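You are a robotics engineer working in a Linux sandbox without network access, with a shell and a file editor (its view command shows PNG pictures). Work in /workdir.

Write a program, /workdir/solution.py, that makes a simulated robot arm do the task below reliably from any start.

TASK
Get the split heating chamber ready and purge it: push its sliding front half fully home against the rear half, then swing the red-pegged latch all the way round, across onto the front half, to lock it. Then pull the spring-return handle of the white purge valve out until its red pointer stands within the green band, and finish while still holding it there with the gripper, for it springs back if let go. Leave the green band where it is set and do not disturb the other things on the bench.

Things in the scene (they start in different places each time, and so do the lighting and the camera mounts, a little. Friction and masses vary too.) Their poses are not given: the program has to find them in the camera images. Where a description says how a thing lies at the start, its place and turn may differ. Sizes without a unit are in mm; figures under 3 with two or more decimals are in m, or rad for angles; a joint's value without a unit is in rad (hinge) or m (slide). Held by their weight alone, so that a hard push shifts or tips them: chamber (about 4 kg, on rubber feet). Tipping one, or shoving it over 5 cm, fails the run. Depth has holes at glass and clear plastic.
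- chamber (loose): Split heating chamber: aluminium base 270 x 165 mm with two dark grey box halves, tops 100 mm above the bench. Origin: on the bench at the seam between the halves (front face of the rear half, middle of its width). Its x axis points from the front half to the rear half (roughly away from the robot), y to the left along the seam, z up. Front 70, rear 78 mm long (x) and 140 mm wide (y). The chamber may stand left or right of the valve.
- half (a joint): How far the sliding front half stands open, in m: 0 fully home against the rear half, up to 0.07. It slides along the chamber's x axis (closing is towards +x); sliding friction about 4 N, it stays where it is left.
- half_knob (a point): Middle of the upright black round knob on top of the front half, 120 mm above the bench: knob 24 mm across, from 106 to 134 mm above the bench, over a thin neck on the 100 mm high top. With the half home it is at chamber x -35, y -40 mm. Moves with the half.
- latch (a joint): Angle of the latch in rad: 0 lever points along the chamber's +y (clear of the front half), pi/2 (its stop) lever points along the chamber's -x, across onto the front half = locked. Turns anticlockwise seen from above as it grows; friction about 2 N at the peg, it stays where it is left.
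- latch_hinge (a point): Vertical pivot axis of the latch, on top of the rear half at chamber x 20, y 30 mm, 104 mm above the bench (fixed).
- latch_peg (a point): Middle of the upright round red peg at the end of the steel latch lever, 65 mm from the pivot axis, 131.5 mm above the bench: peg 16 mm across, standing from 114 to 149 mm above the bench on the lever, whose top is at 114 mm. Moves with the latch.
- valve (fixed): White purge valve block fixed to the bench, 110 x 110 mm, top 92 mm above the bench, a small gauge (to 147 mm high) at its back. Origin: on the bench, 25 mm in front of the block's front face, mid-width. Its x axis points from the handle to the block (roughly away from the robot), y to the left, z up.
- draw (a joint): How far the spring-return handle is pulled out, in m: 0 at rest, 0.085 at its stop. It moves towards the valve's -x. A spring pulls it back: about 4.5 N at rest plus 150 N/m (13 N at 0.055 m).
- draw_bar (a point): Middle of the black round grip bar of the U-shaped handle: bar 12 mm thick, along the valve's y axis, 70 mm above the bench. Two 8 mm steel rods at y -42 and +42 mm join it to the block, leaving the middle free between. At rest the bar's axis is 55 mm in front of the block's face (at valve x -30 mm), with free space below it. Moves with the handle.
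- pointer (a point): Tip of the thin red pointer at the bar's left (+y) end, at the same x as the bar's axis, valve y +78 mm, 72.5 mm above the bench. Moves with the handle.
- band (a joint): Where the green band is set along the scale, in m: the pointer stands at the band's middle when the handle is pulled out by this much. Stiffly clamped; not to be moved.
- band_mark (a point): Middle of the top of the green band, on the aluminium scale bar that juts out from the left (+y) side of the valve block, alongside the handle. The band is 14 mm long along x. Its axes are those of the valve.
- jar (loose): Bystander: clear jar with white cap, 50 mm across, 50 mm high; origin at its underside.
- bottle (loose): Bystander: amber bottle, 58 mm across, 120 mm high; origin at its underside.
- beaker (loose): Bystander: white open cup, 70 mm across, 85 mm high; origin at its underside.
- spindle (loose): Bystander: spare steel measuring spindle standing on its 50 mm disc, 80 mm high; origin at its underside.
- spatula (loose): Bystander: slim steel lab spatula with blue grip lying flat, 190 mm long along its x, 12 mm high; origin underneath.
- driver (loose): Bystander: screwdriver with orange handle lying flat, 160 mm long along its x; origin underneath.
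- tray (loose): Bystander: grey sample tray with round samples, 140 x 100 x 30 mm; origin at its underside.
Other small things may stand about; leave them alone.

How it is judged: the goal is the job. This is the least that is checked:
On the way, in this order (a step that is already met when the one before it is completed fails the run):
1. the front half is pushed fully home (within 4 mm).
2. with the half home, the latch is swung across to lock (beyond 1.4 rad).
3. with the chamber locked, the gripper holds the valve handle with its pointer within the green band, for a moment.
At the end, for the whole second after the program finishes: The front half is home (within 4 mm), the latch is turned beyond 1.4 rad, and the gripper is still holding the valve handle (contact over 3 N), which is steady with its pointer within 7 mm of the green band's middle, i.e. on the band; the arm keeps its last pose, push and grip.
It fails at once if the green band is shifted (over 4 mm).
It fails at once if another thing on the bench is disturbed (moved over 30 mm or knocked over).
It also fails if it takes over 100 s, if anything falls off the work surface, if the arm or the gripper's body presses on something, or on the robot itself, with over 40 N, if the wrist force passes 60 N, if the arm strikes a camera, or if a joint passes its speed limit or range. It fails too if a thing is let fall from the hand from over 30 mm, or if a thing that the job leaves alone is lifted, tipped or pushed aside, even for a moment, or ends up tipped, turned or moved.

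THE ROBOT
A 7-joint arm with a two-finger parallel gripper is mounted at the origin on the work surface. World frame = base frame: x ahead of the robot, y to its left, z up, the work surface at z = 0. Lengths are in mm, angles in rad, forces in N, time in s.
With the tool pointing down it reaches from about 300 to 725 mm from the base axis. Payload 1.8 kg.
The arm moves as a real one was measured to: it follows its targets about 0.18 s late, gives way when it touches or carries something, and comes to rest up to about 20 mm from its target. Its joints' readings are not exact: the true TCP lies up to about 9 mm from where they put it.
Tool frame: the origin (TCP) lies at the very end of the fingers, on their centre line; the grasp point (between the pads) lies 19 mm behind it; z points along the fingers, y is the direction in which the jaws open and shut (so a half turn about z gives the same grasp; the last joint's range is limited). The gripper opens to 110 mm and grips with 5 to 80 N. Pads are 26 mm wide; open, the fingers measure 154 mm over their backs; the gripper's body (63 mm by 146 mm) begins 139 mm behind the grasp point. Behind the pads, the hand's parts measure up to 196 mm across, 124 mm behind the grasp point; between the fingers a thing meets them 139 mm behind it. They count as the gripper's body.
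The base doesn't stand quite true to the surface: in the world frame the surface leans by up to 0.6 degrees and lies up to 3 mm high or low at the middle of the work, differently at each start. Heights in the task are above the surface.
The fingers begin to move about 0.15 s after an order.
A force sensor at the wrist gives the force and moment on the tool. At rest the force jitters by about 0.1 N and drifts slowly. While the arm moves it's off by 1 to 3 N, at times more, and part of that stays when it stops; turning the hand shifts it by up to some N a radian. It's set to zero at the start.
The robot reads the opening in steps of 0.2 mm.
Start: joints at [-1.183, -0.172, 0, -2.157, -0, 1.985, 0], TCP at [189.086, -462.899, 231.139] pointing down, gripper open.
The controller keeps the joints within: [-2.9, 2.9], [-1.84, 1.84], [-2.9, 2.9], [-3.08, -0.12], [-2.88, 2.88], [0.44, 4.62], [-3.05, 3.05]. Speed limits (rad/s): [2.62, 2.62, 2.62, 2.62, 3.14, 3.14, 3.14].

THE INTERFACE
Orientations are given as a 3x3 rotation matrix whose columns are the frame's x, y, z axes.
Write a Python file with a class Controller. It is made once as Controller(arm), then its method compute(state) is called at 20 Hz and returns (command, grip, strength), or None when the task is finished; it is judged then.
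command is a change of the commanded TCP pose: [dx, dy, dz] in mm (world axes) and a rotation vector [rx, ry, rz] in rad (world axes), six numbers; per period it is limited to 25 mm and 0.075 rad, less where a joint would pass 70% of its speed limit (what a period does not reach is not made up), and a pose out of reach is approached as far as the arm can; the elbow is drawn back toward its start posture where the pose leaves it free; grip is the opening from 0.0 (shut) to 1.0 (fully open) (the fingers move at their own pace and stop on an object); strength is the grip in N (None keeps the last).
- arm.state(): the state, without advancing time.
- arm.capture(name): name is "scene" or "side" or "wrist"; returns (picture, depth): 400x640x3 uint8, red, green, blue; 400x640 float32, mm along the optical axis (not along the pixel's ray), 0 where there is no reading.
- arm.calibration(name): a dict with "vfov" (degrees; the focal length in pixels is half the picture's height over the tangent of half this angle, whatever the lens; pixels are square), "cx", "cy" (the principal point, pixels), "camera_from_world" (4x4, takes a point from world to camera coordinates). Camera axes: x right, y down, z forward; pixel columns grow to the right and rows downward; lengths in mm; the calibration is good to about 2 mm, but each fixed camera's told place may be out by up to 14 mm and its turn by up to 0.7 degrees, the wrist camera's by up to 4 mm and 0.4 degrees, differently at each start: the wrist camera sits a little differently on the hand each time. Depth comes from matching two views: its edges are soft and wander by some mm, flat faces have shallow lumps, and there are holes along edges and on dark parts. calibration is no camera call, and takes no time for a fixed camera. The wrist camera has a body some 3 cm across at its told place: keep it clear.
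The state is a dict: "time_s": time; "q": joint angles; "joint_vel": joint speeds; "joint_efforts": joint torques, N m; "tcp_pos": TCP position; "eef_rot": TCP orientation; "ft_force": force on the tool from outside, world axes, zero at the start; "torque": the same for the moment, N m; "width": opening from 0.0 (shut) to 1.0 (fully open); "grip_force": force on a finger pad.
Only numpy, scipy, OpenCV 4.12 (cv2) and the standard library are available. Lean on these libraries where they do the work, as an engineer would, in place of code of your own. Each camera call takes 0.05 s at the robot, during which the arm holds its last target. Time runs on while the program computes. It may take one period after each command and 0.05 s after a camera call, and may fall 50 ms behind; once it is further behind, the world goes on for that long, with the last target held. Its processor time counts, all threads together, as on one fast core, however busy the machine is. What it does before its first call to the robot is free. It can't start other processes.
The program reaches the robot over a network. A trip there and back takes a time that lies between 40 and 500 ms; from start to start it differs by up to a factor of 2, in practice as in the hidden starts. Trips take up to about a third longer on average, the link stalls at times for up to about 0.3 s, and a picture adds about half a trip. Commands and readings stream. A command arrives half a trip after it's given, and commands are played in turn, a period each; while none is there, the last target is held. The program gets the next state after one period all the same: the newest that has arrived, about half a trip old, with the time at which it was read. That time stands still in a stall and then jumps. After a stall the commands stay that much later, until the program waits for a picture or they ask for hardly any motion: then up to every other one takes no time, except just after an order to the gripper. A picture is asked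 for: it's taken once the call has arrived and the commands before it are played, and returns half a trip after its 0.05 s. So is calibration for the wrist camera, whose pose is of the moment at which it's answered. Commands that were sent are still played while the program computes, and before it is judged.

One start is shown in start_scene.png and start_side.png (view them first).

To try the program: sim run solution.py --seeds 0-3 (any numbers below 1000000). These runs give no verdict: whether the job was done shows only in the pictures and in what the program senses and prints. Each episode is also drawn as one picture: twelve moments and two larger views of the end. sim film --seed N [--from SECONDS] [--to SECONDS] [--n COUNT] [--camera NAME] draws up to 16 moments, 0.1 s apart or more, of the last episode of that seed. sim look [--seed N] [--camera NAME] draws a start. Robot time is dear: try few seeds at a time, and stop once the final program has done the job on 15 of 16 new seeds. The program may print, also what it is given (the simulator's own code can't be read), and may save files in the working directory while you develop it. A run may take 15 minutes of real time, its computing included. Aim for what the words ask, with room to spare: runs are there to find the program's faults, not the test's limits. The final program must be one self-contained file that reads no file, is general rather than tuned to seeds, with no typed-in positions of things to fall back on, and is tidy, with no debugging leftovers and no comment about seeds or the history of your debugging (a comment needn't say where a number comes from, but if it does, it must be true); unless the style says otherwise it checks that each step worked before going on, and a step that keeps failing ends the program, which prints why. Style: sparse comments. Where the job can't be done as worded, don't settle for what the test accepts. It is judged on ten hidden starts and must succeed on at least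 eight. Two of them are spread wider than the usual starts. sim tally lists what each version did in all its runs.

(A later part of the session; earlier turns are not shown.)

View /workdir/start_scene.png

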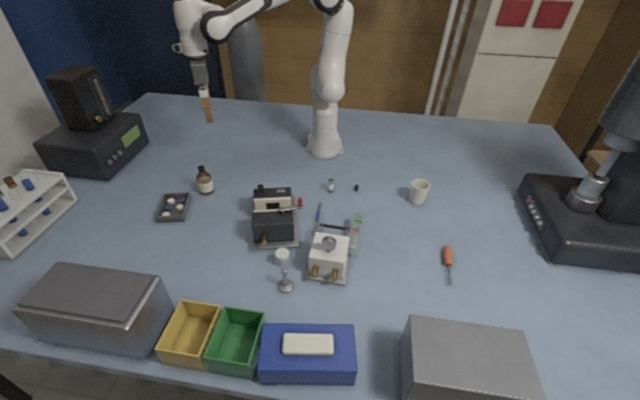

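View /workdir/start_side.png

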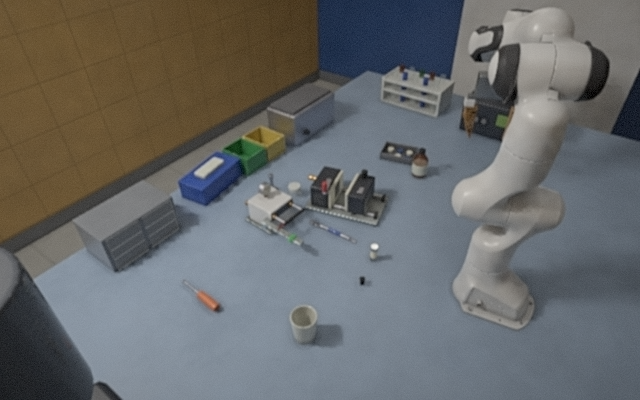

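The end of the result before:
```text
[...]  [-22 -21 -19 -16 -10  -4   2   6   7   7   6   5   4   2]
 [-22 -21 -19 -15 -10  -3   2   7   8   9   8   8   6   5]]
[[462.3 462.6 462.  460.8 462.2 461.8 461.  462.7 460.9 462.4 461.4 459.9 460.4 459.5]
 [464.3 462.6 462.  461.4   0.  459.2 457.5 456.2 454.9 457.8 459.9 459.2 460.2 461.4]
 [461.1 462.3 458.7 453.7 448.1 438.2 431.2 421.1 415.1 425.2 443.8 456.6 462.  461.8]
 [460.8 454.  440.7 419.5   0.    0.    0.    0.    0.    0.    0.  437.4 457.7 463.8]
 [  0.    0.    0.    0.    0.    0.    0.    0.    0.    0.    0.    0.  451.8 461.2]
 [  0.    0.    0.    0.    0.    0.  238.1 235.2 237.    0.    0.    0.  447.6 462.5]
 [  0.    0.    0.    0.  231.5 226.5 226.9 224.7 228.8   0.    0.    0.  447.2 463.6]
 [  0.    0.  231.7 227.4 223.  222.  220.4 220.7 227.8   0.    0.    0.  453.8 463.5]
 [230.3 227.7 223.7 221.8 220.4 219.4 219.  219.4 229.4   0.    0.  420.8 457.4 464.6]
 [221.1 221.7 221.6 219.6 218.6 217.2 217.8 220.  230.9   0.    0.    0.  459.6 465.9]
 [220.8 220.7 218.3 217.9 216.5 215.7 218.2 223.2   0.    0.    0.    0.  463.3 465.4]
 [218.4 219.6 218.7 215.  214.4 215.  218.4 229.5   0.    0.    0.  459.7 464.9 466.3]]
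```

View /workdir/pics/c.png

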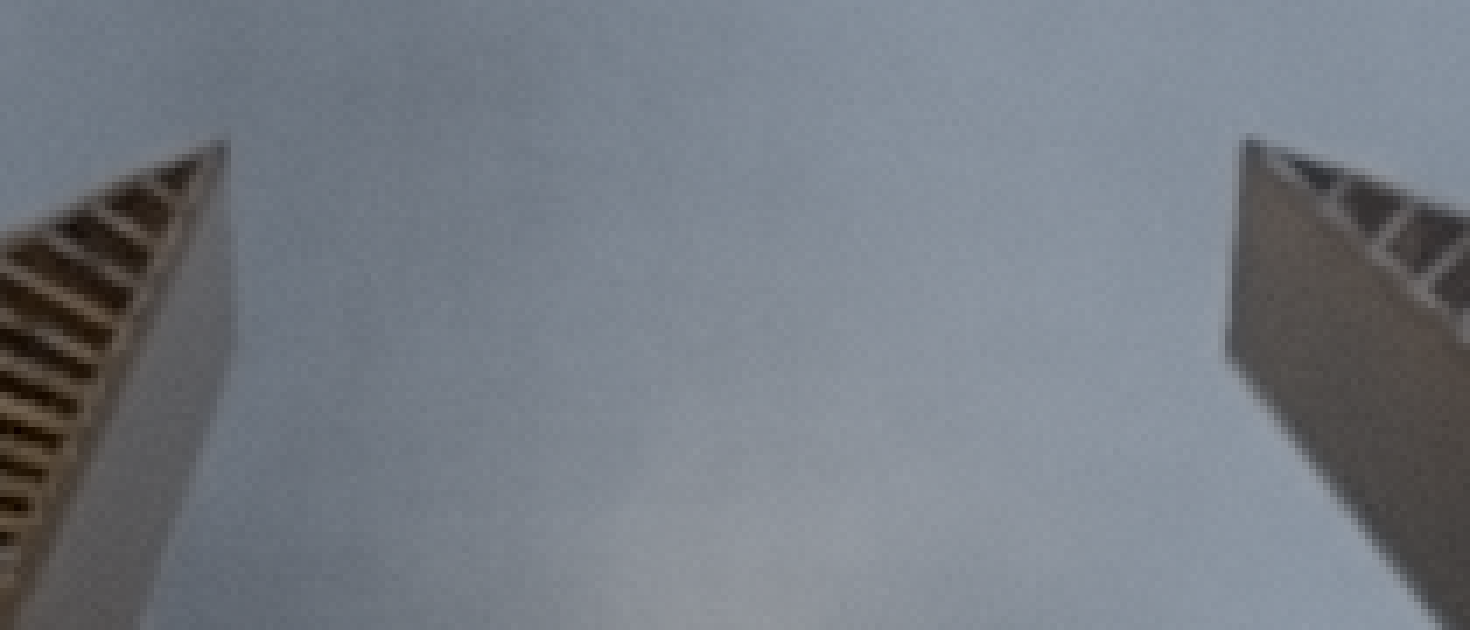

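```bash
cd /workdir; cat > solution.py <<'E'
"""Close and latch the heating chamber, then hold the purge valve's pointer on the green band.

Lengths are in mm, angles in rad, forces in N. Heights are above the bench.
"""
from collections import namedtuple

import cv2
import numpy as np
from scipy.spatial.transform import Rotation

PERIOD = 0.05
UP = np.array([0.0, 0.0, 1.0])
FULL_OPENING = 110.0
PAD_WIDTH = 26.0
GRASP_DEPTH = 19.0
WORK_RADII = (280.0, 820.0)
LOOK_RADII = (320.0, 700.0)
TRIES = 3

# A flat top face in its object's frame; it may be slid along -x by up to `slide`.
Face = namedtuple("Face", "height x0 x1 y0 y1 slide", defaults=[0])

CHAMBER = [Face(100, 0, 78, -70, 70), Face(100, -70, 0, -70, 70, slide=72)]
KNOB_HOME = np.array([-35.0, -40.0])
KNOB_RADIUS, KNOB_TOP = 12.0, 134.0
HINGE = np.array([20.0, 30.0])
LEVER, PEG_RADIUS, PEG_MIDDLE = 65.0, 8.0, 131.5
HOME_TOLERANCE = 3.0
LOCKED = 1.47

VALVE = [Face(92, 25, 135, -55, 55), Face(74, -36, -24, -50, 50), Face(64, -123, 25, 66, 84)]
BAR_REST = np.array([-30.0, 0.0])
BAR_HEIGHT, BAR_THICKNESS, BAR_TRAVEL = 70.0, 12.0, 85.0
POINTER_HEIGHT, BAND_HEIGHT = 72.5, 67.0
BAND_TOLERANCE = 2.0


class StepFailed(Exception):
    pass


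def unit(angle):
    return np.array([np.cos(angle), np.sin(angle), 0.0])


def transform(rotation, position):
    matrix = np.eye(4)
    matrix[:3, :3], matrix[:3, 3] = rotation, position
    return matrix


def largest_blob(mask, least, what):
    _, labels, stats, _ = cv2.connectedComponentsWithStats(mask.astype(np.uint8))
    areas = stats[1:, cv2.CC_STAT_AREA]
    if not len(areas) or areas.max() < least:
        raise StepFailed(f"cannot see the {what}")
    return labels == 1 + areas.argmax()


class Frame:
    """An object's origin on the bench and its turn about the vertical."""

    def __init__(self, origin, yaw):
        self.origin, self.yaw = np.asarray(origin, float), yaw
        self.x, self.y = unit(yaw), unit(yaw + np.pi / 2)

    def world(self, xy, height=0.0):
        return self.origin + xy[0] * self.x + xy[1] * self.y + height * UP

    def local(self, points):
        return (points - self.origin) @ np.column_stack([self.x, self.y])


class View:
    """One colour and depth picture, with the bench plane fitted to it."""

    def __init__(self, picture, depth, intrinsics, camera, tolerance):
        self.picture, self.tolerance = picture.astype(np.float32), tolerance
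        self.eye = camera[:3, 3]
        self.projection = intrinsics @ camera[:3, :3].T
        rows, columns = np.indices(depth.shape)
        self.rays = np.dstack([columns, rows, np.ones_like(rows)]) @ np.linalg.inv(self.projection).T
        points = self.eye + self.rays * np.where(depth > 0, depth, np.nan)[..., None]
        self.fit_bench(points[::4, ::4].reshape(-1, 3))
        self.heights = points @ self.normal - self.level

    def fit_bench(self, points):
        points = points[(np.hypot(points[:, 0], points[:, 1]) < 900) & (np.abs(points[:, 2]) < 40)]
        if len(points) < 300:
            raise StepFailed("cannot see the bench")
        basis = np.column_stack([points[:, :2], np.ones(len(points))])
        plane = np.array([0.0, 0.0, np.median(points[:, 2])])
        for margin in (10, 5, 3):
            near = np.abs(points[:, 2] - basis @ plane) < margin
            plane = np.linalg.lstsq(basis[near], points[near, 2], rcond=None)[0]
        self.normal, self.level = np.array([-plane[0], -plane[1], 1.0]), plane[2]

    def lift(self, point, height):
        return point + UP * (self.level + height - point @ self.normal)

    def on_plane(self, height):
        """Where each pixel's ray meets the plane at this height."""
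        reach = (self.level + height - self.eye @ self.normal) / (self.rays @ self.normal)
        return self.eye + self.rays * reach[..., None]

    def evidence(self, height):
        """Per pixel: 1 for a surface at this height, -1 for free space there, 0 for unknown."""
        above = self.heights - height
        return (np.abs(above) <= self.tolerance).astype(np.float32) - (above < -self.tolerance)

    def from_above(self, image, frame, height, cell, half):
        """The image resampled on a level grid around the frame: columns along x, rows along y."""
        corner = self.lift(frame.world((-half * cell, -half * cell)), height)
        steps = [cell * (axis - UP * (axis @ self.normal)) for axis in (frame.x, frame.y)]
        homography = self.projection @ np.column_stack(steps + [corner - self.eye])
        return cv2.warpPerspective(image, homography, (2 * half + 1,) * 2,
                                   flags=cv2.INTER_LINEAR | cv2.WARP_INVERSE_MAP)

    def tint(self, channel):
        """By what share of the brightness one colour channel exceeds both others."""
        others = np.delete(self.picture, channel, axis=2).max(axis=2)
        return (self.picture[..., channel] - others) / (self.picture.max(axis=2) + 20)


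def face_score(evidence, face, cell, rim=12):
    """How well the face, centred on each cell, is filled and has free space around it."""
    inner = [int(size / cell / 2) * 2 + 1 for size in (face.x1 - face.x0, face.y1 - face.y0)]
    outer = [size + 2 * round(rim / cell) for size in inner]
    filled, total = (cv2.boxFilter(evidence, -1, size, normalize=False) for size in (inner, outer))
    return (filled / np.prod(inner) - (total - filled) / (np.prod(outer) - np.prod(inner))) / 2


def match(views, faces, centre, span, yaws, cell, allowed=None):
    """The best fitting frame within `span` of `centre`, and its score (at most 1)."""
    half, count = int((span + 170) / cell), int(span / cell)
    index = np.arange(-count, count + 1)
    weights = np.array([face.x1 - face.x0 + face.y1 - face.y0 for face in faces], float)
    evidence = {face.height: [view.evidence(face.height) for view in views] for face in faces}
    best, best_score = None, -np.inf
    for yaw in yaws:
        frame = Frame(centre, yaw)
        grids = {height: sum(view.from_above(image, frame, height, cell, half)
                             for view, image in zip(views, images)) / len(views)
                 for height, images in evidence.items()}
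        score = np.zeros((len(index), len(index)))
        for face, weight in zip(faces, weights / weights.sum()):
            fit = face_score(grids[face.height], face, cell)
            fit = cv2.dilate(fit, np.ones((1, int(face.slide / cell) + 1), np.uint8),
                             anchor=(int(face.slide / cell), 0))
            rows = half + index + round((face.y0 + face.y1) / 2 / cell)
            columns = half + index + round((face.x0 + face.x1) / 2 / cell)
            score += weight * fit[np.ix_(rows, columns)]
        places = frame.world((cell * index[None, :, None], cell * index[:, None, None]))
        if allowed:
            score[~allowed(places)] = -1
        peak = np.unravel_index(score.argmax(), score.shape)
        if score[peak] > best_score:
            best, best_score = Frame(views[0].lift(places[peak], 0), yaw), score[peak]
    return best, best_score


def find_roughly(views, faces, what, away_from=None):
    def allowed(places):
        radius = np.hypot(places[..., 0], places[..., 1])
        good = (radius > WORK_RADII[0]) & (radius < WORK_RADII[1]) & (places[..., 0] > 150)
        if away_from:
            good &= np.linalg.norm(away_from.local(places), axis=-1) > 130
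        return good

    ahead = np.array([np.mean(WORK_RADII), 0.0, 0.0])
    frame, score = match(views, faces, ahead, 650, np.radians(np.arange(-70, 71, 5)), 5, allowed)
    if score < 0.2:
        raise StepFailed(f"cannot find the {what} on the bench")
    return frame


def find_exactly(view, faces, guess, what):
    frame, _ = match([view], faces, guess.origin, 70, np.radians(np.arange(-75, 76, 3)), 3)
    frame, score = match([view], faces, frame.origin, 8, frame.yaw + np.radians(np.arange(-3, 3.1, 0.5)), 1)
    if score < 0.45:
        raise StepFailed(f"cannot make out the {what} from above")
    return frame


def find_knob(view, chamber):
    """The knob's axis in the chamber's frame."""
    places = chamber.local(view.on_plane(KNOB_TOP))
    offset = places - KNOB_HOME
    track = (np.abs(offset[..., 1]) < 25) & (offset[..., 0] > -95) & (offset[..., 0] < 25)
    top = cv2.morphologyEx((np.abs(view.heights - KNOB_TOP) < 5).astype(np.uint8),
                           cv2.MORPH_CLOSE, np.ones((3, 3), np.uint8))
    return places[largest_blob(track & (top > 0), 80, "knob")].mean(axis=0)


def find_latch_angle(view, chamber):
    offset = chamber.local(view.on_plane(PEG_MIDDLE)) - HINGE
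    ring = (np.abs(np.linalg.norm(offset, axis=-1) - LEVER) < 22) & (offset.max(axis=-1) > -30)
    x, y = offset[largest_blob(ring & (view.tint(0) > 0.22), 50, "red peg")].mean(axis=0)
    if abs(np.hypot(x, y) - LEVER) > 8:
        raise StepFailed("the red peg is not where the latch can carry it")
    return np.arctan2(-x, y)


def read_scale(view, valve):
    """The pointer's and the band middle's x in the valve's frame."""
    def coloured(channel, height, y0, y1, what):
        places = valve.local(view.on_plane(height))
        x, y = places[..., 0], places[..., 1]
        region = (x > -135) & (x < -10) & (y > y0) & (y < y1)
        tint = np.where(region, view.tint(channel), 0)
        mask = tint > max(0.06, 0.5 * np.sort(tint[region])[-10:].min(initial=1))
        if mask.sum() < 12:
            raise StepFailed(f"cannot see the {what}")
        return x[mask]

    pointer = coloured(0, POINTER_HEIGHT, 48, 88, "red pointer")
    band = coloured(1, BAND_HEIGHT, 55, 100, "green band")
    # The pointer can hide the band's middle, so go by its two edges.
    return np.median(pointer), np.percentile(band, [4, 96]).mean()


def mount_correction(depth, intrinsics, mount):
    """The shift of the wrist camera, in the tool frame, that puts the open fingertips where it sees them."""
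    near = cv2.medianBlur(((depth > 0) & (depth < np.linalg.norm(mount[:3, 3]) + 20)).astype(np.uint8), 3)
    shifts = []
    for side in (-1, 1):
        corner = mount[:3, :3].T @ ([PAD_WIDTH / 2, side * FULL_OPENING / 2, 0] - mount[:3, 3])
        u, v = (intrinsics @ corner / corner[2])[:2].round().astype(int)
        rows, columns = np.nonzero(near[v - 20:v + 40, u - 20:u + 20])
        if len(rows) < 100:
            return np.zeros(3)
        top = rows.min()
        edge = np.median([side * np.min(side * columns[rows == row], initial=40)
                          for row in range(top + 2, top + 16)])
        seen = np.linalg.solve(intrinsics, [u - 20 + edge, v - 20 + top - 1, 1]) * corner[2]
        shifts.append(mount[:3, :3] @ (corner - seen))
    shift = np.mean(shifts, axis=0)
    return shift if np.linalg.norm(shift) < 10 else np.zeros(3)


class Controller:
    """The steps are generators that yield one arm command per period."""

    def __init__(self, arm):
        self.arm = arm
        self.state = arm.state()
        self.goal = np.array(self.state["tcp_pos"], float)
        self.yaw = np.arctan2(self.state["eef_rot"][1][0], self.state["eef_rot"][0][0])
        self.trim = np.zeros(3)  # commanded position minus goal: makes up for friction and give
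        self.tare = np.zeros(3)
        self.opening, self.strength = FULL_OPENING, 20.0
        self.intrinsics = self.mount = None
        self.job = self.run()

    def compute(self, state):
        self.state = state
        try:
            return next(self.job), self.opening / FULL_OPENING, self.strength
        except StopIteration:
            return None
        except StepFailed as failure:
            print(f"Giving up: {failure}.")
            return None

    # Sensing

    @property
    def tcp(self):
        return np.asarray(self.state["tcp_pos"], float)

    @property
    def force(self):
        return self.state["ft_force"] - self.tare

    def tool_pose(self):
        state = self.arm.state()
        return transform(state["eef_rot"], state["tcp_pos"])

    def calibrated_picture(self, name):
        picture, depth = self.arm.capture(name)
        calibration = self.arm.calibration(name)
        focal = depth.shape[0] / 2 / np.tan(np.radians(calibration["vfov"]) / 2)
        intrinsics = np.array([[focal, 0, calibration["cx"]], [0, focal, calibration["cy"]], [0, 0, 1]])
        return picture, depth, intrinsics, np.linalg.inv(calibration["camera_from_world"])

    def calibrate_wrist(self):
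        _, depth, self.intrinsics, camera = self.calibrated_picture("wrist")
        self.mount = np.linalg.inv(self.tool_pose()) @ camera
        self.mount[:3, 3] += mount_correction(depth, self.intrinsics, self.mount)

    def wrist_view(self):
        picture, depth = self.arm.capture("wrist")
        return View(picture, depth, self.intrinsics, self.tool_pose() @ self.mount, tolerance=5)

    # Moving

    def wait(self, seconds):
        for _ in range(round(seconds / PERIOD)):
            yield np.zeros(6)

    def settle(self):
        """Wait until the commands sent have been played and the arm has come to rest."""
        yield np.zeros(6)
        self.arm.calibration("wrist")  # answered only after the commands before it
        yield np.zeros(6)
        start = since = self.state["time_s"]
        place = self.tcp
        while self.state["time_s"] < start + 1.5:
            yield np.zeros(6)
            now = self.state["time_s"]
            if np.linalg.norm(self.tcp - place) > 0.6:
                since, place = now, self.tcp
            if now - since > 0.14 and now - start > 0.24:
                return

    def follow(self, path, seconds, trim=None, steer=False, force_limit=25.0):
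        """Run along path(0..1) -> (position, yaw), blending to `trim`; `steer` trims away sideways drift."""
        shares = np.linspace(0, 1, max(round(seconds / PERIOD), 3) + 1)
        shares = shares ** 2 * (3 - 2 * shares)
        poses = [path(share) for share in shares]
        track = np.array([path(share)[0] for share in np.linspace(0, 1, 150)])
        blend = np.zeros(3) if trim is None else trim - self.trim
        for (position, yaw), step in zip(poses[1:], np.diff(shares)):
            if np.linalg.norm(self.force) > force_limit:
                raise StepFailed("the hand met an unexpected resistance")
            change = blend * step
            if steer:
                errors = track - self.tcp
                change += 0.8 * PERIOD * errors[np.linalg.norm(errors, axis=1).argmin()]
            command = np.r_[position - self.goal + change, 0, 0, yaw - self.yaw]
            self.goal, self.yaw, self.trim = position, yaw, self.trim + change
            yield command

    def line(self, target, yaw=None, speed=130.0, **options):
        start, start_yaw = self.goal, self.yaw
        turn = 0.0 if yaw is None else yaw - start_yaw
        seconds = max(0.15 + np.linalg.norm(target - start) / speed, abs(turn) / 0.8)
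        yield from self.follow(lambda s: (start + s * (target - start), start_yaw + s * turn), seconds, **options)

    def travel(self, target, yaw):
        """Swing round the base to a distant place."""
        start, end = (np.array([np.hypot(*p[:2]), np.arctan2(p[1], p[0]), p[2], turn])
                      for p, turn in ((self.goal, self.yaw), (target, yaw)))
        end[0] = np.clip(end[0], *LOOK_RADII)

        def path(share):
            radius, bearing, z, turn = start + share * (end - start)
            return radius * unit(bearing) + z * UP, turn

        seconds = max(0.5 + np.linalg.norm(target - self.goal) / 280, abs(yaw - self.yaw) / 0.85,
                      abs(end[3] - end[1] - start[3] + start[1]) / 0.9)
        yield from self.follow(path, seconds, trim=np.zeros(3))

    def nudge(self, change):
        yield from self.line(self.goal, trim=self.trim + change, force_limit=40.0)
        yield from self.settle()

    def arrive(self, tolerance):
        """Trim the command until the hand really stands at the goal."""
        yield from self.settle()
        for _ in range(4):
            error = self.goal - self.tcp
            if np.linalg.norm(error) < tolerance:
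                return
            yield from self.nudge(error)
        if np.linalg.norm(self.goal - self.tcp) > 2 * tolerance:
            raise StepFailed("the arm cannot reach its place")

    def straddle(self, point, yaw, opening, clearance):
        """Lower the open fingers over a thing."""
        self.opening = opening
        yield from self.line(point + clearance * UP, yaw)
        yield from self.arrive(5.0)
        self.tare = np.array(self.state["ft_force"])
        yield from self.line(point, speed=55.0, steer=True, force_limit=12.0)
        yield from self.arrive(4.0)
        if np.linalg.norm(self.force) > 8:
            raise StepFailed("the fingers landed on something")
        self.tare = np.array(self.state["ft_force"])

    def press(self, direction, force):
        """Edge on until a stop pushes back with `force`."""
        yield from self.settle()
        for _ in range(5):
            short = (self.goal - self.tcp) @ direction
            if -self.force @ direction > force or short < -10:
                return
            yield from self.nudge(direction * (np.clip(short, 0, 8) + 3))

    def rise(self, height):
        yield from self.line(np.r_[self.goal[:2], max(self.goal[2], height)], force_limit=np.inf)
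        self.tare = np.zeros(3)

    def look(self, frame, spot, turn, height):
        """A picture with the wrist camera above a spot of the frame."""
        yaw = frame.yaw + turn
        hand = Rotation.from_euler("xz", [np.pi, yaw])
        offset = hand.apply(self.mount[:3, 3]) * [1, 1, 0]
        self.opening = FULL_OPENING
        yield from self.travel(frame.world(spot, height) - offset, yaw)
        yield from self.settle()
        return self.wrist_view()

    # The job

    def inspect_chamber(self):
        view = yield from self.look(self.chamber, (-15, 20), -np.pi / 2, 240)
        self.chamber = find_exactly(view, CHAMBER, self.chamber, "chamber")
        self.knob = find_knob(view, self.chamber)
        self.latch = find_latch_angle(view, self.chamber)

    def half_home(self):
        return KNOB_HOME[0] - self.knob[0] < HOME_TOLERANCE

    def push_half(self):
        """Push the knob with the inside of one pad, so that the slide alone guides the half."""
        chamber, opening, height = self.chamber, 60.0, 114.0
        yield from self.straddle(chamber.world(self.knob, height), chamber.yaw - np.pi / 2, opening, 45)
        home = chamber.world((KNOB_HOME[0], self.knob[1]), height)
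        free_trim = self.trim
        yield from self.line(home + chamber.x * (opening / 2 - KNOB_RADIUS), speed=40.0, steer=True)
        yield from self.press(chamber.x, 10.0)
        yield from self.line(home, speed=60.0, trim=free_trim, force_limit=np.inf)

    def swing_latch(self):
        """Push the peg round with the inside of one pad, turning the hand with the lever."""
        chamber, start, opening, height = self.chamber, self.latch, 44.0, 127.0
        play = opening / 2 - PEG_RADIUS

        def hand(angle, lead):
            lever = chamber.yaw + np.pi / 2 + angle
            position = chamber.world(HINGE, height) + LEVER * unit(lever) + lead * unit(lever + np.pi / 2)
            return position, lever - np.pi

        yield from self.straddle(*hand(start, 0), opening, 45)
        free_trim = self.trim
        sweep = np.pi / 2 - start
        yield from self.follow(lambda s: hand(start + s * sweep, play * min(1, 4 * s)),
                               1.0 + 2.0 * abs(sweep), steer=True)
        yield from self.press(-chamber.y, 7.0)
        yield from self.line(hand(np.pi / 2, 0)[0], speed=60.0, trim=free_trim, force_limit=np.inf)

    def close_half(self):
        if self.knob is None:
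            yield from self.inspect_chamber()
        if not self.half_home():
            yield from self.on_chamber(self.push_half())
        if not self.half_home():
            raise StepFailed("the front half is not home")

    def lock_latch(self):
        if self.knob is None:
            yield from self.inspect_chamber()
        if not self.half_home():
            yield from self.close_half()
        yield from self.on_chamber(self.swing_latch())
        if self.latch < LOCKED or not self.half_home():
            raise StepFailed("the latch has not locked the front half")

    def on_chamber(self, action):
        self.knob = None
        yield from action
        yield from self.rise(self.chamber.origin[2] + 180)
        yield from self.inspect_chamber()

    def hold_valve(self):
        view = yield from self.look(self.valve, (0, 30), np.pi / 2, 200)
        valve = self.valve = find_exactly(view, VALVE, self.valve, "valve")
        pointer, band = read_scale(view, valve)
        if abs(pointer - BAR_REST[0]) > 6 or not 0 < pointer - band < BAR_TRAVEL:
            raise StepFailed("the valve's scale reads wrongly")

        grasp = valve.world((pointer, BAR_REST[1]), BAR_HEIGHT - GRASP_DEPTH)
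        yield from self.straddle(grasp, valve.yaw + np.pi / 2, 46.0, 60)
        self.opening, self.strength = 0.0, 40.0
        yield from self.wait(0.6)
        yield from self.settle()
        self.check_grip()

        yield from self.line(grasp + valve.x * (band - pointer), speed=35.0, steer=True, force_limit=35.0)
        yield from self.settle()
        on_band = 0
        for _ in range(10):
            self.check_grip()
            # The hand's own reading may shift under load, but pointer and band shift alike.
            pointer, band = read_scale(self.wrist_view(), valve)
            if abs(band - pointer) > BAND_TOLERANCE:
                on_band = 0
                yield from self.nudge(valve.x * np.clip(band - pointer, -15, 15))
                continue
            on_band += 1
            if on_band == 2:
                print(f"Holding the pointer {abs(band - pointer):.1f} mm from the band's middle.")
                return
            yield from self.wait(0.8)
        raise StepFailed("the pointer does not settle on the band")

    def check_grip(self):
        if abs(self.state["width"] * FULL_OPENING - BAR_THICKNESS) > 7 or self.state["grip_force"] < 5:
            raise StepFailed("the handle is not in the gripper")

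    def withdraw(self):
        """After a failed try: ease the handle back if it is held, then go up."""
        if self.opening == 0:
            rest = self.valve.world(BAR_REST, BAR_HEIGHT - GRASP_DEPTH)
            yield from self.line(rest, speed=40.0, trim=np.zeros(3), force_limit=np.inf)
            yield from self.settle()
            self.opening = 46.0
            yield from self.wait(0.6)
        yield from self.rise(200)

    def run(self):
        self.calibrate_wrist()
        views = [View(*self.calibrated_picture(name), tolerance=10) for name in ("scene", "side")]
        self.chamber = find_roughly(views, CHAMBER, "chamber")
        self.valve = find_roughly(views, VALVE, "valve", away_from=self.chamber)
        self.knob = self.latch = None
        for step in (self.close_half, self.lock_latch, self.hold_valve):
            for attempt in range(1, TRIES + 1):
                try:
                    yield from step()
                    break
                except StepFailed as failure:
                    print(f"{step.__name__}, try {attempt}: {failure}.")
                    yield from self.withdraw()
                    if attempt == TRIES:
                        raise
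E
cat > dev/off1.py <<'E'
import pickle,sys,time,numpy as np
sys.path.insert(0,'.');from solution import *
np.set_printoptions(precision=1,suppress=True)
log,caps=pickle.load(open('data/p1_0.pkl','rb'))
def K(c): f=200/np.tan(np.radians(c['vfov']/2));return np.array([[f,0,c['cx']],[0,f,c['cy']],[0,0,1]])
def V(c,t): return View(c['im'],c['d'],K(c['cal']),np.linalg.inv(c['cal']['camera_from_world']),t)
t=time.time();vs=[V(c,10) for c in caps[:2]];ch=find_roughly(vs,CHAMBER,'c');va=find_roughly(vs,VALVE,'v',ch);print(ch.origin,ch.yaw,va.origin,va.yaw,time.time()-t)
for c in caps[2:8]:
    m=np.linalg.inv(transform(c['st']['eef_rot'],c['st']['tcp_pos']))@np.linalg.inv(c['cal']['camera_from_world'])
    print(mount_correction(c['d'],K(c['cal']),m))
for i in (3,4,6):
  try:
    t=time.time();v=V(caps[i],5);f=find_exactly(v,CHAMBER,ch,'c');print(f.origin,f.yaw,find_knob(v,f),find_latch_angle(v,f),time.time()-t)
  except StepFailed as e: print(e)
v=V(caps[6],5);f=find_exactly(v,VALVE,va,'v');print(f.origin,f.yaw,read_scale(v,f))
E
python3 dev/off1.py
```

```text
[ 475.4 -100.8  -10.2] 0.5235987755982988 [632.4 138.3  -9.9] -0.08726646259971647 0.8740379810333252
[2.2 3.1 0.6]
[2.2 3.4 0.6]
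[2.6 3.1 0.6]
[2.6 3.4 0.6]
[2.2 3.6 0.6]
[2.2 3.3 0.6]
[ 466.1 -119.2    5.4] 0.4188790204786391 [-62.1 -39.3] 0.21777498824594604 0.3235619068145752
[ 462.3 -113.2    7.3] 0.41015237421866746 [-64.1 -40.6] 0.31356994482965467 0.32378268241882324
cannot see the knob
[638.  133.    5.4] -0.09599310885968812 (np.float64(-28.65988390094283), np.float64(-75.84604491730754))
```

```bash
cd /workdir; cat > dev/tail.py <<'E'


# ---- development logging ----
import pickle, glob
_Base = Controller
class _Arm:
    def __init__(s, arm, caps): s.a=arm; s.caps=caps
    def state(s): return s.a.state()
    def capture(s,n):
        r=s.a.capture(n); s.caps.append(dict(name=n,im=r[0],d=r[1],st=s.a.state())); return r
    def calibration(s,n):
        c=s.a.calibration(n)
        if s.caps and 'cal' not in s.caps[-1] and len(s.caps)<=3: s.caps[-1]['cal']=c
        return c
def _wrap(name):
    f=globals()[name]
    def g(*a,**k):
        r=f(*a,**k)
        if name=='match': print('   match',r[0].origin.round(1),round(r[0].yaw,3),round(r[1],2))
        else: print('  ',name,np.round(r,2))
        return r
    globals()[name]=g
for _n in ('match','find_knob','find_latch_angle','read_scale','mount_correction'): _wrap(_n)
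class Controller(_Base):
    def __init__(s,arm):
        s.caps=[]; s.log=[]; super().__init__(_Arm(arm,s.caps))
    def wrist_view(s):
        v=super().wrist_view(); s.caps[-1].update(K=s.intrinsics,cam=s.tool_pose()@s.mount,chamber=(s.chamber.origin,s.chamber.yaw),valve=(s.valve.origin,s.valve.yaw)); return v
    def stack(s):
        g=s.job; n=[]
        while g is not None and hasattr(g,'gi_code'): n.append(g.gi_code.co_name); g=g.gi_yieldfrom
        return n[1:]
    def settle(s):
        yield from super().settle()
        Rz=Rotation.from_euler('z',-s.yaw)
        print('%5.1f'%s.state['time_s'],s.where,'err',Rz.apply(s.tcp-s.goal).round(1),'trim',Rz.apply(s.trim).round(1),'F',Rz.apply(s.force).round(1),'w %.1f g %.0f q7 %.2f'%(s.state['width']*110,s.state['grip_force'],s.state['q'][6]))
    def compute(s,st):
        r=super().compute(st); n=s.stack(); s.where='/'.join(x for x in n if x not in('settle','on_chamber','close_half','lock_latch'))
        s.log.append((st,s.goal.copy(),s.trim.copy(),s.yaw,s.where,s.tare.copy()))
        if r is None:
            pickle.dump((s.log,s.caps),open('/workdir/data/r_%03d_%d.pkl'%(len(glob.glob('/workdir/data/r_*')),int(s.caps[0]['im'].sum())%1000),'wb'))
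        return r
E
cat > dev/go.sh <<'E'
cd /workdir; cat solution.py dev/tail.py > dev/logged.py; sim run dev/logged.py --seeds $1
E
bash dev/go.sh 1
```

```text
seed 1: stopped at 6.12 s: the program stopped with an error, or used up its computing time (6.12 s, 0.6 s of it while the program computed)
  peaks (forces smoothed over 0.04 s; joint_speed as a share of its limit): {'wrist_N': 1.3, 'joint_speed': 0.19}
  printed:
    Traceback (most recent call last):
      File "/workdir/dev/logged.py", line 565, in compute
        r=super().compute(st); n=s.stack(); s.where='/'.join(x for x in n if x not in('settle','on_chamber','close_half','lock_latch'))
      File "/workdir/dev/logged.py", line 258, in compute
        return next(self.job), self.opening / FULL_OPENING, self.strength
               ~~~~^^^^^^^^^^
      File "/workdir/dev/logged.py", line 521, in run
        yield from step()
      File "/workdir/dev/logged.py", line 447, in close_half
        yield from self.on_chamber(self.push_half())
      File "/workdir/dev/logged.py", line 462, in on_chamber
        yield from action
      File "/workdir/dev/logged.py", line 418, in push_half
        yield from self.straddle(chamber.world(self.knob, height), chamber.yaw - np.pi / 2, opening, 45)
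                                 ~~~~~~~~~~~~~^^^^^^^^^^^^^^^^^^^
      File "/workdir/dev/logged.py", line 68, in world
        return self.origin + xy[0] * self.x + xy[1] * self.y + height * UP
                             ~~^^^
    TypeError: 'NoneType' object is not subscriptable
       mount_correction [2.58 3.26 0.64]
       match [ 466.6 -105.1  -10. ] 0.436 0.47
       match [640.  145.   -9.9] 0.0 0.37
      5.6 inspect_chamber/look err [1.3 3.5 1.5] trim [0. 0. 0.] F [-0.3  0.1  0. ] w 110.0 g 0 q7 0.91
       match [ 466.  -118.5    6.2] 0.419 0.81
       match [ 464.7 -118.     6.2] 0.419 0.81
       find_knob [-63.4  -40.34]
       find_latch_angle 0.24
seed 1 drawn, picture: /workdir/pics/film_2_1.png
1 run
```

```bash
cd /workdir; python3 - <<'E'
s=open('solution.py').read()
s=s.replace("def push_half(self):","def push_half(self, knob):").replace("chamber.world(self.knob, height)","chamber.world(knob, height)").replace("KNOB_HOME[0], self.knob[1])","KNOB_HOME[0], knob[1])").replace("self.push_half())","self.push_half(self.knob))")
open('solution.py','w').write(s)
E
bash dev/go.sh 1
```

```text
seed 1: ran (61.44 s, 2.12 s of it while the program computed)
  peaks (forces smoothed over 0.04 s; joint_speed as a share of its limit): {'wrist_N': 12.56, 'joint_speed': 0.4}
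  printed:
       mount_correction [2.58 3.26 0.64]
       match [ 466.6 -105.1  -10. ] 0.436 0.47
       match [640.  145.   -9.9] 0.0 0.37
      5.6 inspect_chamber/look err [1.3 3.5 1.5] trim [0. 0. 0.] F [-0.3  0.1  0. ] w 110.0 g 0 q7 0.91
       match [ 466.  -118.5    6.2] 0.419 0.81
       match [ 464.7 -118.     6.2] 0.419 0.81
       find_knob [-63.4  -40.34]
       find_latch_angle 0.24
      8.5 push_half/straddle/arrive err [-7.2 -0.9 -2.4] trim [0. 0. 0.] F [-0.3  0.1 -0. ] w 59.9 g 0 q7 0.76
      9.5 push_half/straddle/arrive/nudge err [-0.5  1.7  0.5] trim [7.2 0.9 2.4] F [-0.2  0.3 -0.2] w 59.9 g 0 q7 0.76
     11.1 push_half/straddle/arrive err [2.2 2.2 2.6] trim [ 7.2 -0.5  2.2] F [ 0.2 -0.  -0.1] w 59.9 g 0 q7 0.75
     12.0 push_half/straddle/arrive/nudge err [ 0.9  0.7 -0.3] trim [ 5.  -2.7 -0.4] F [ 0.5 -0.1  0.1] w 59.9 g 0 q7 0.75
     13.9 push_half/press err [  0.4 -14.6  -0.8] trim [ 4.4 -2.7 -0.3] F [-2.6 -3.9  3. ] w 60.1 g 2 q7 0.78
     15.0 push_half/press/nudge err [ 0.  -2.5 -0.9] trim [ 4.4  8.3 -0.3] F [-2.7 -4.   3.7] w 60.1 g 2 q7 0.80
     15.8 push_half/press/nudge err [-0.2  3.  -0.9] trim [ 4.4 13.7 -0.3] F [-2.8 -4.1  3.2] w 60.1 g 2 q7 0.80
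     16.8 push_half/press/nudge err [-0.3  6.2 -0.9] trim [ 4.4 16.7 -0.3] F [-2.8 -4.3  3.6] w 60.1 g 2 q7 0.81
     17.5 push_half/press/nudge err [-0.5  7.2 -0.9] trim [ 4.4 19.7 -0.3] F [-1.8 -5.3  3.6] w 60.1 g 3 q7 0.81
     18.2 push_half/press/nudge err [-0.5  7.3 -1.1] trim [ 4.4 22.7 -0.3] F [-2.  -6.3  4. ] w 60.1 g 3 q7 0.81
     21.3 inspect_chamber/look err [ 7.6  3.1 -0.2] trim [ 0. -0.  0.] F [ 0.1  0.4 -0.2] w 110.0 g 0 q7 0.99
       match [ 467.4 -116.8    6.3] 0.419 0.58
       match [ 467.8 -117.7    6.3] 0.419 0.58
       find_knob [-35.13 -38.89]
       find_latch_angle 0.26
     23.6 swing_latch/straddle/arrive err [-4.1 -1.8 -4.8] trim [ 0. -0.  0.] F [-0.1  0.4 -0.1] w 44.0 g 0 q7 0.82
     24.4 swing_latch/straddle/arrive/nudge err [1.6 1.4 1.1] trim [4.1 1.8 4.8] F [-0.2  0.4 -0.1] w 44.0 g 0 q7 0.82
     26.0 swing_latch/straddle/arrive err [0.4 0.2 4.9] trim [3.  0.8 4.2] F [0.2 0.1 0.3] w 44.0 g 0 q7 0.82
     26.9 swing_latch/straddle/arrive/nudge err [-0.  -0.1  1.3] trim [ 2.7  0.6 -0.7] F [ 0.2 -0.1  0.1] w 44.0 g 0 q7 0.82
     31.2 swing_latch/press err [-2.5 11.9  0.8] trim [-2.1  1.4  3.6] F [ 1.5  2.7 -0.8] w 44.0 g 1 q7 -0.64
     32.1 swing_latch/press/nudge err [-4.4 -0.7  0.8] trim [-2.1 -9.6  3.6] F [0.5 3.5 0.3] w 44.0 g 1 q7 -0.67
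     32.9 swing_latch/press/nudge err [-4.5 -1.1  0.8] trim [ -2.1 -12.6   3.6] F [0.7 5.2 1. ] w 44.0 g 2 q7 -0.67
     33.6 swing_latch/press/nudge err [-4.3 -1.3  0.6] trim [ -2.1 -15.6   3.6] F [0.  6.7 1.8] w 44.0 g 3 q7 -0.68
     34.4 swing_latch/press/nudge err [-4.2 -1.5  0.5] trim [ -2.1 -18.6   3.6] F [-0.6  8.2  2.8] w 44.2 g 4 q7 -0.69
     37.8 inspect_chamber/look err [ 6.7  2.5 -6. ] trim [-0. -0. -0.] F [-0.   0.2 -0.1] w 110.0 g 0 q7 0.94
       match [ 467.8 -117.7    6.5] 0.419 0.58
       match [ 466.9 -118.1    6.5] 0.419 0.59
       find_knob [-34.16 -39.04]
       find_latch_angle 1.57
     42.2 hold_valve/look err [ 2.7  0.1 -3.7] trim [0. 0. 0.] F [1.6 1.  0.3] w 110.0 g 0 q7 -1.40
       match [642.5 135.9   2.4] -0.052 0.71
       match [642.5 134.9   2.5] -0.07 0.74
       read_scale [-28.74 -75.27]
     44.9 hold_valve/straddle/arrive err [-0.4 -3.1 -4.2] trim [0. 0. 0.] F [ 1.5  0.7 -0.2] w 46.1 g 0 q7 -1.28
     45.7 hold_valve/straddle/arrive/nudge err [-0.8 -1.5 -0.1] trim [0.4 3.1 4.2] F [1.4 0.9 0. ] w 46.1 g 0 q7 -1.28
     47.6 hold_valve/straddle/arrive err [-1.6  4.5  3.7] trim [2.3 2.  4.2] F [0.3 0.  0.4] w 46.1 g 0 q7 -1.28
     48.6 hold_valve/straddle/arrive/nudge err [-1.3  3.9  0.3] trim [ 3.9 -2.5  0.5] F [ 0.5 -0.2  0.3] w 46.1 g 0 q7 -1.28
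     49.4 hold_valve/straddle/arrive/nudge err [-0.3  1.3 -0. ] trim [ 5.2 -6.4  0.2] F [ 0.4 -0.  -0.2] w 46.1 g 0 q7 -1.28
     50.6 hold_valve err [-0.3  2.7 -0.3] trim [ 5.2 -6.4  0.2] F [-1.1  3.5  4. ] w 8.6 g 40 q7 -1.28
     52.7 hold_valve err [  0.  -29.9  -0.2] trim [ 5.4 -6.3  0.5] F [-1.8 -6.9  0.2] w 8.6 g 40 q7 -1.27
       read_scale [-45.21 -78.3 ]
     54.1 hold_valve/nudge err [ -0.  -18.9  -0.2] trim [5.4 8.7 0.5] F [-1.8 -8.6 -0.6] w 8.6 g 40 q7 -1.26
       read_scale [-56.44 -78.62]
     55.5 hold_valve/nudge err [-0.  -8.1 -0.2] trim [ 5.4 23.7  0.5] F [ -1.9 -10.4  -1.3] w 8.6 g 40 q7 -1.26
       read_scale [-67.33 -78.55]
     56.9 hold_valve/nudge err [-0.  -0.2 -0.2] trim [ 5.4 34.9  0.5] F [ -2.1 -11.3  -1.9] w 8.6 g 40 q7 -1.25
       read_scale [-75.13 -80.27]
     58.2 hold_valve/nudge err [-0.   3.3 -0.2] trim [ 5.4 40.1  0.5] F [ -2.2 -12.   -2.2] w 8.6 g 40 q7 -1.25
       read_scale [-78.75 -79.42]
       read_scale [-78.75 -79.41]
    Holding the pointer 0.7 mm from the band's middle.
seed 1 drawn, picture: /workdir/pics/film_3_1.png
1 run
```

View /workdir/pics/film_3_1.png

```bash
cd /workdir; cat > dev/sheet.py <<'E'
import pickle,sys,numpy as np,cv2
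log,caps=pickle.load(open(sys.argv[1],'rb'))
ims=[c['im'][...,::-1] for c in caps[3:]]
if len(ims)>9: ims=ims[:7]+ims[-2:]
while len(ims)%3: ims.append(ims[0]*0)
cv2.imwrite('pics/a.png',np.vstack([np.hstack(ims[i:i+3]) for i in range(0,len(ims),3)]))
E
python3 dev/sheet.py data/r_000*
```

View /workdir/pics/a.png

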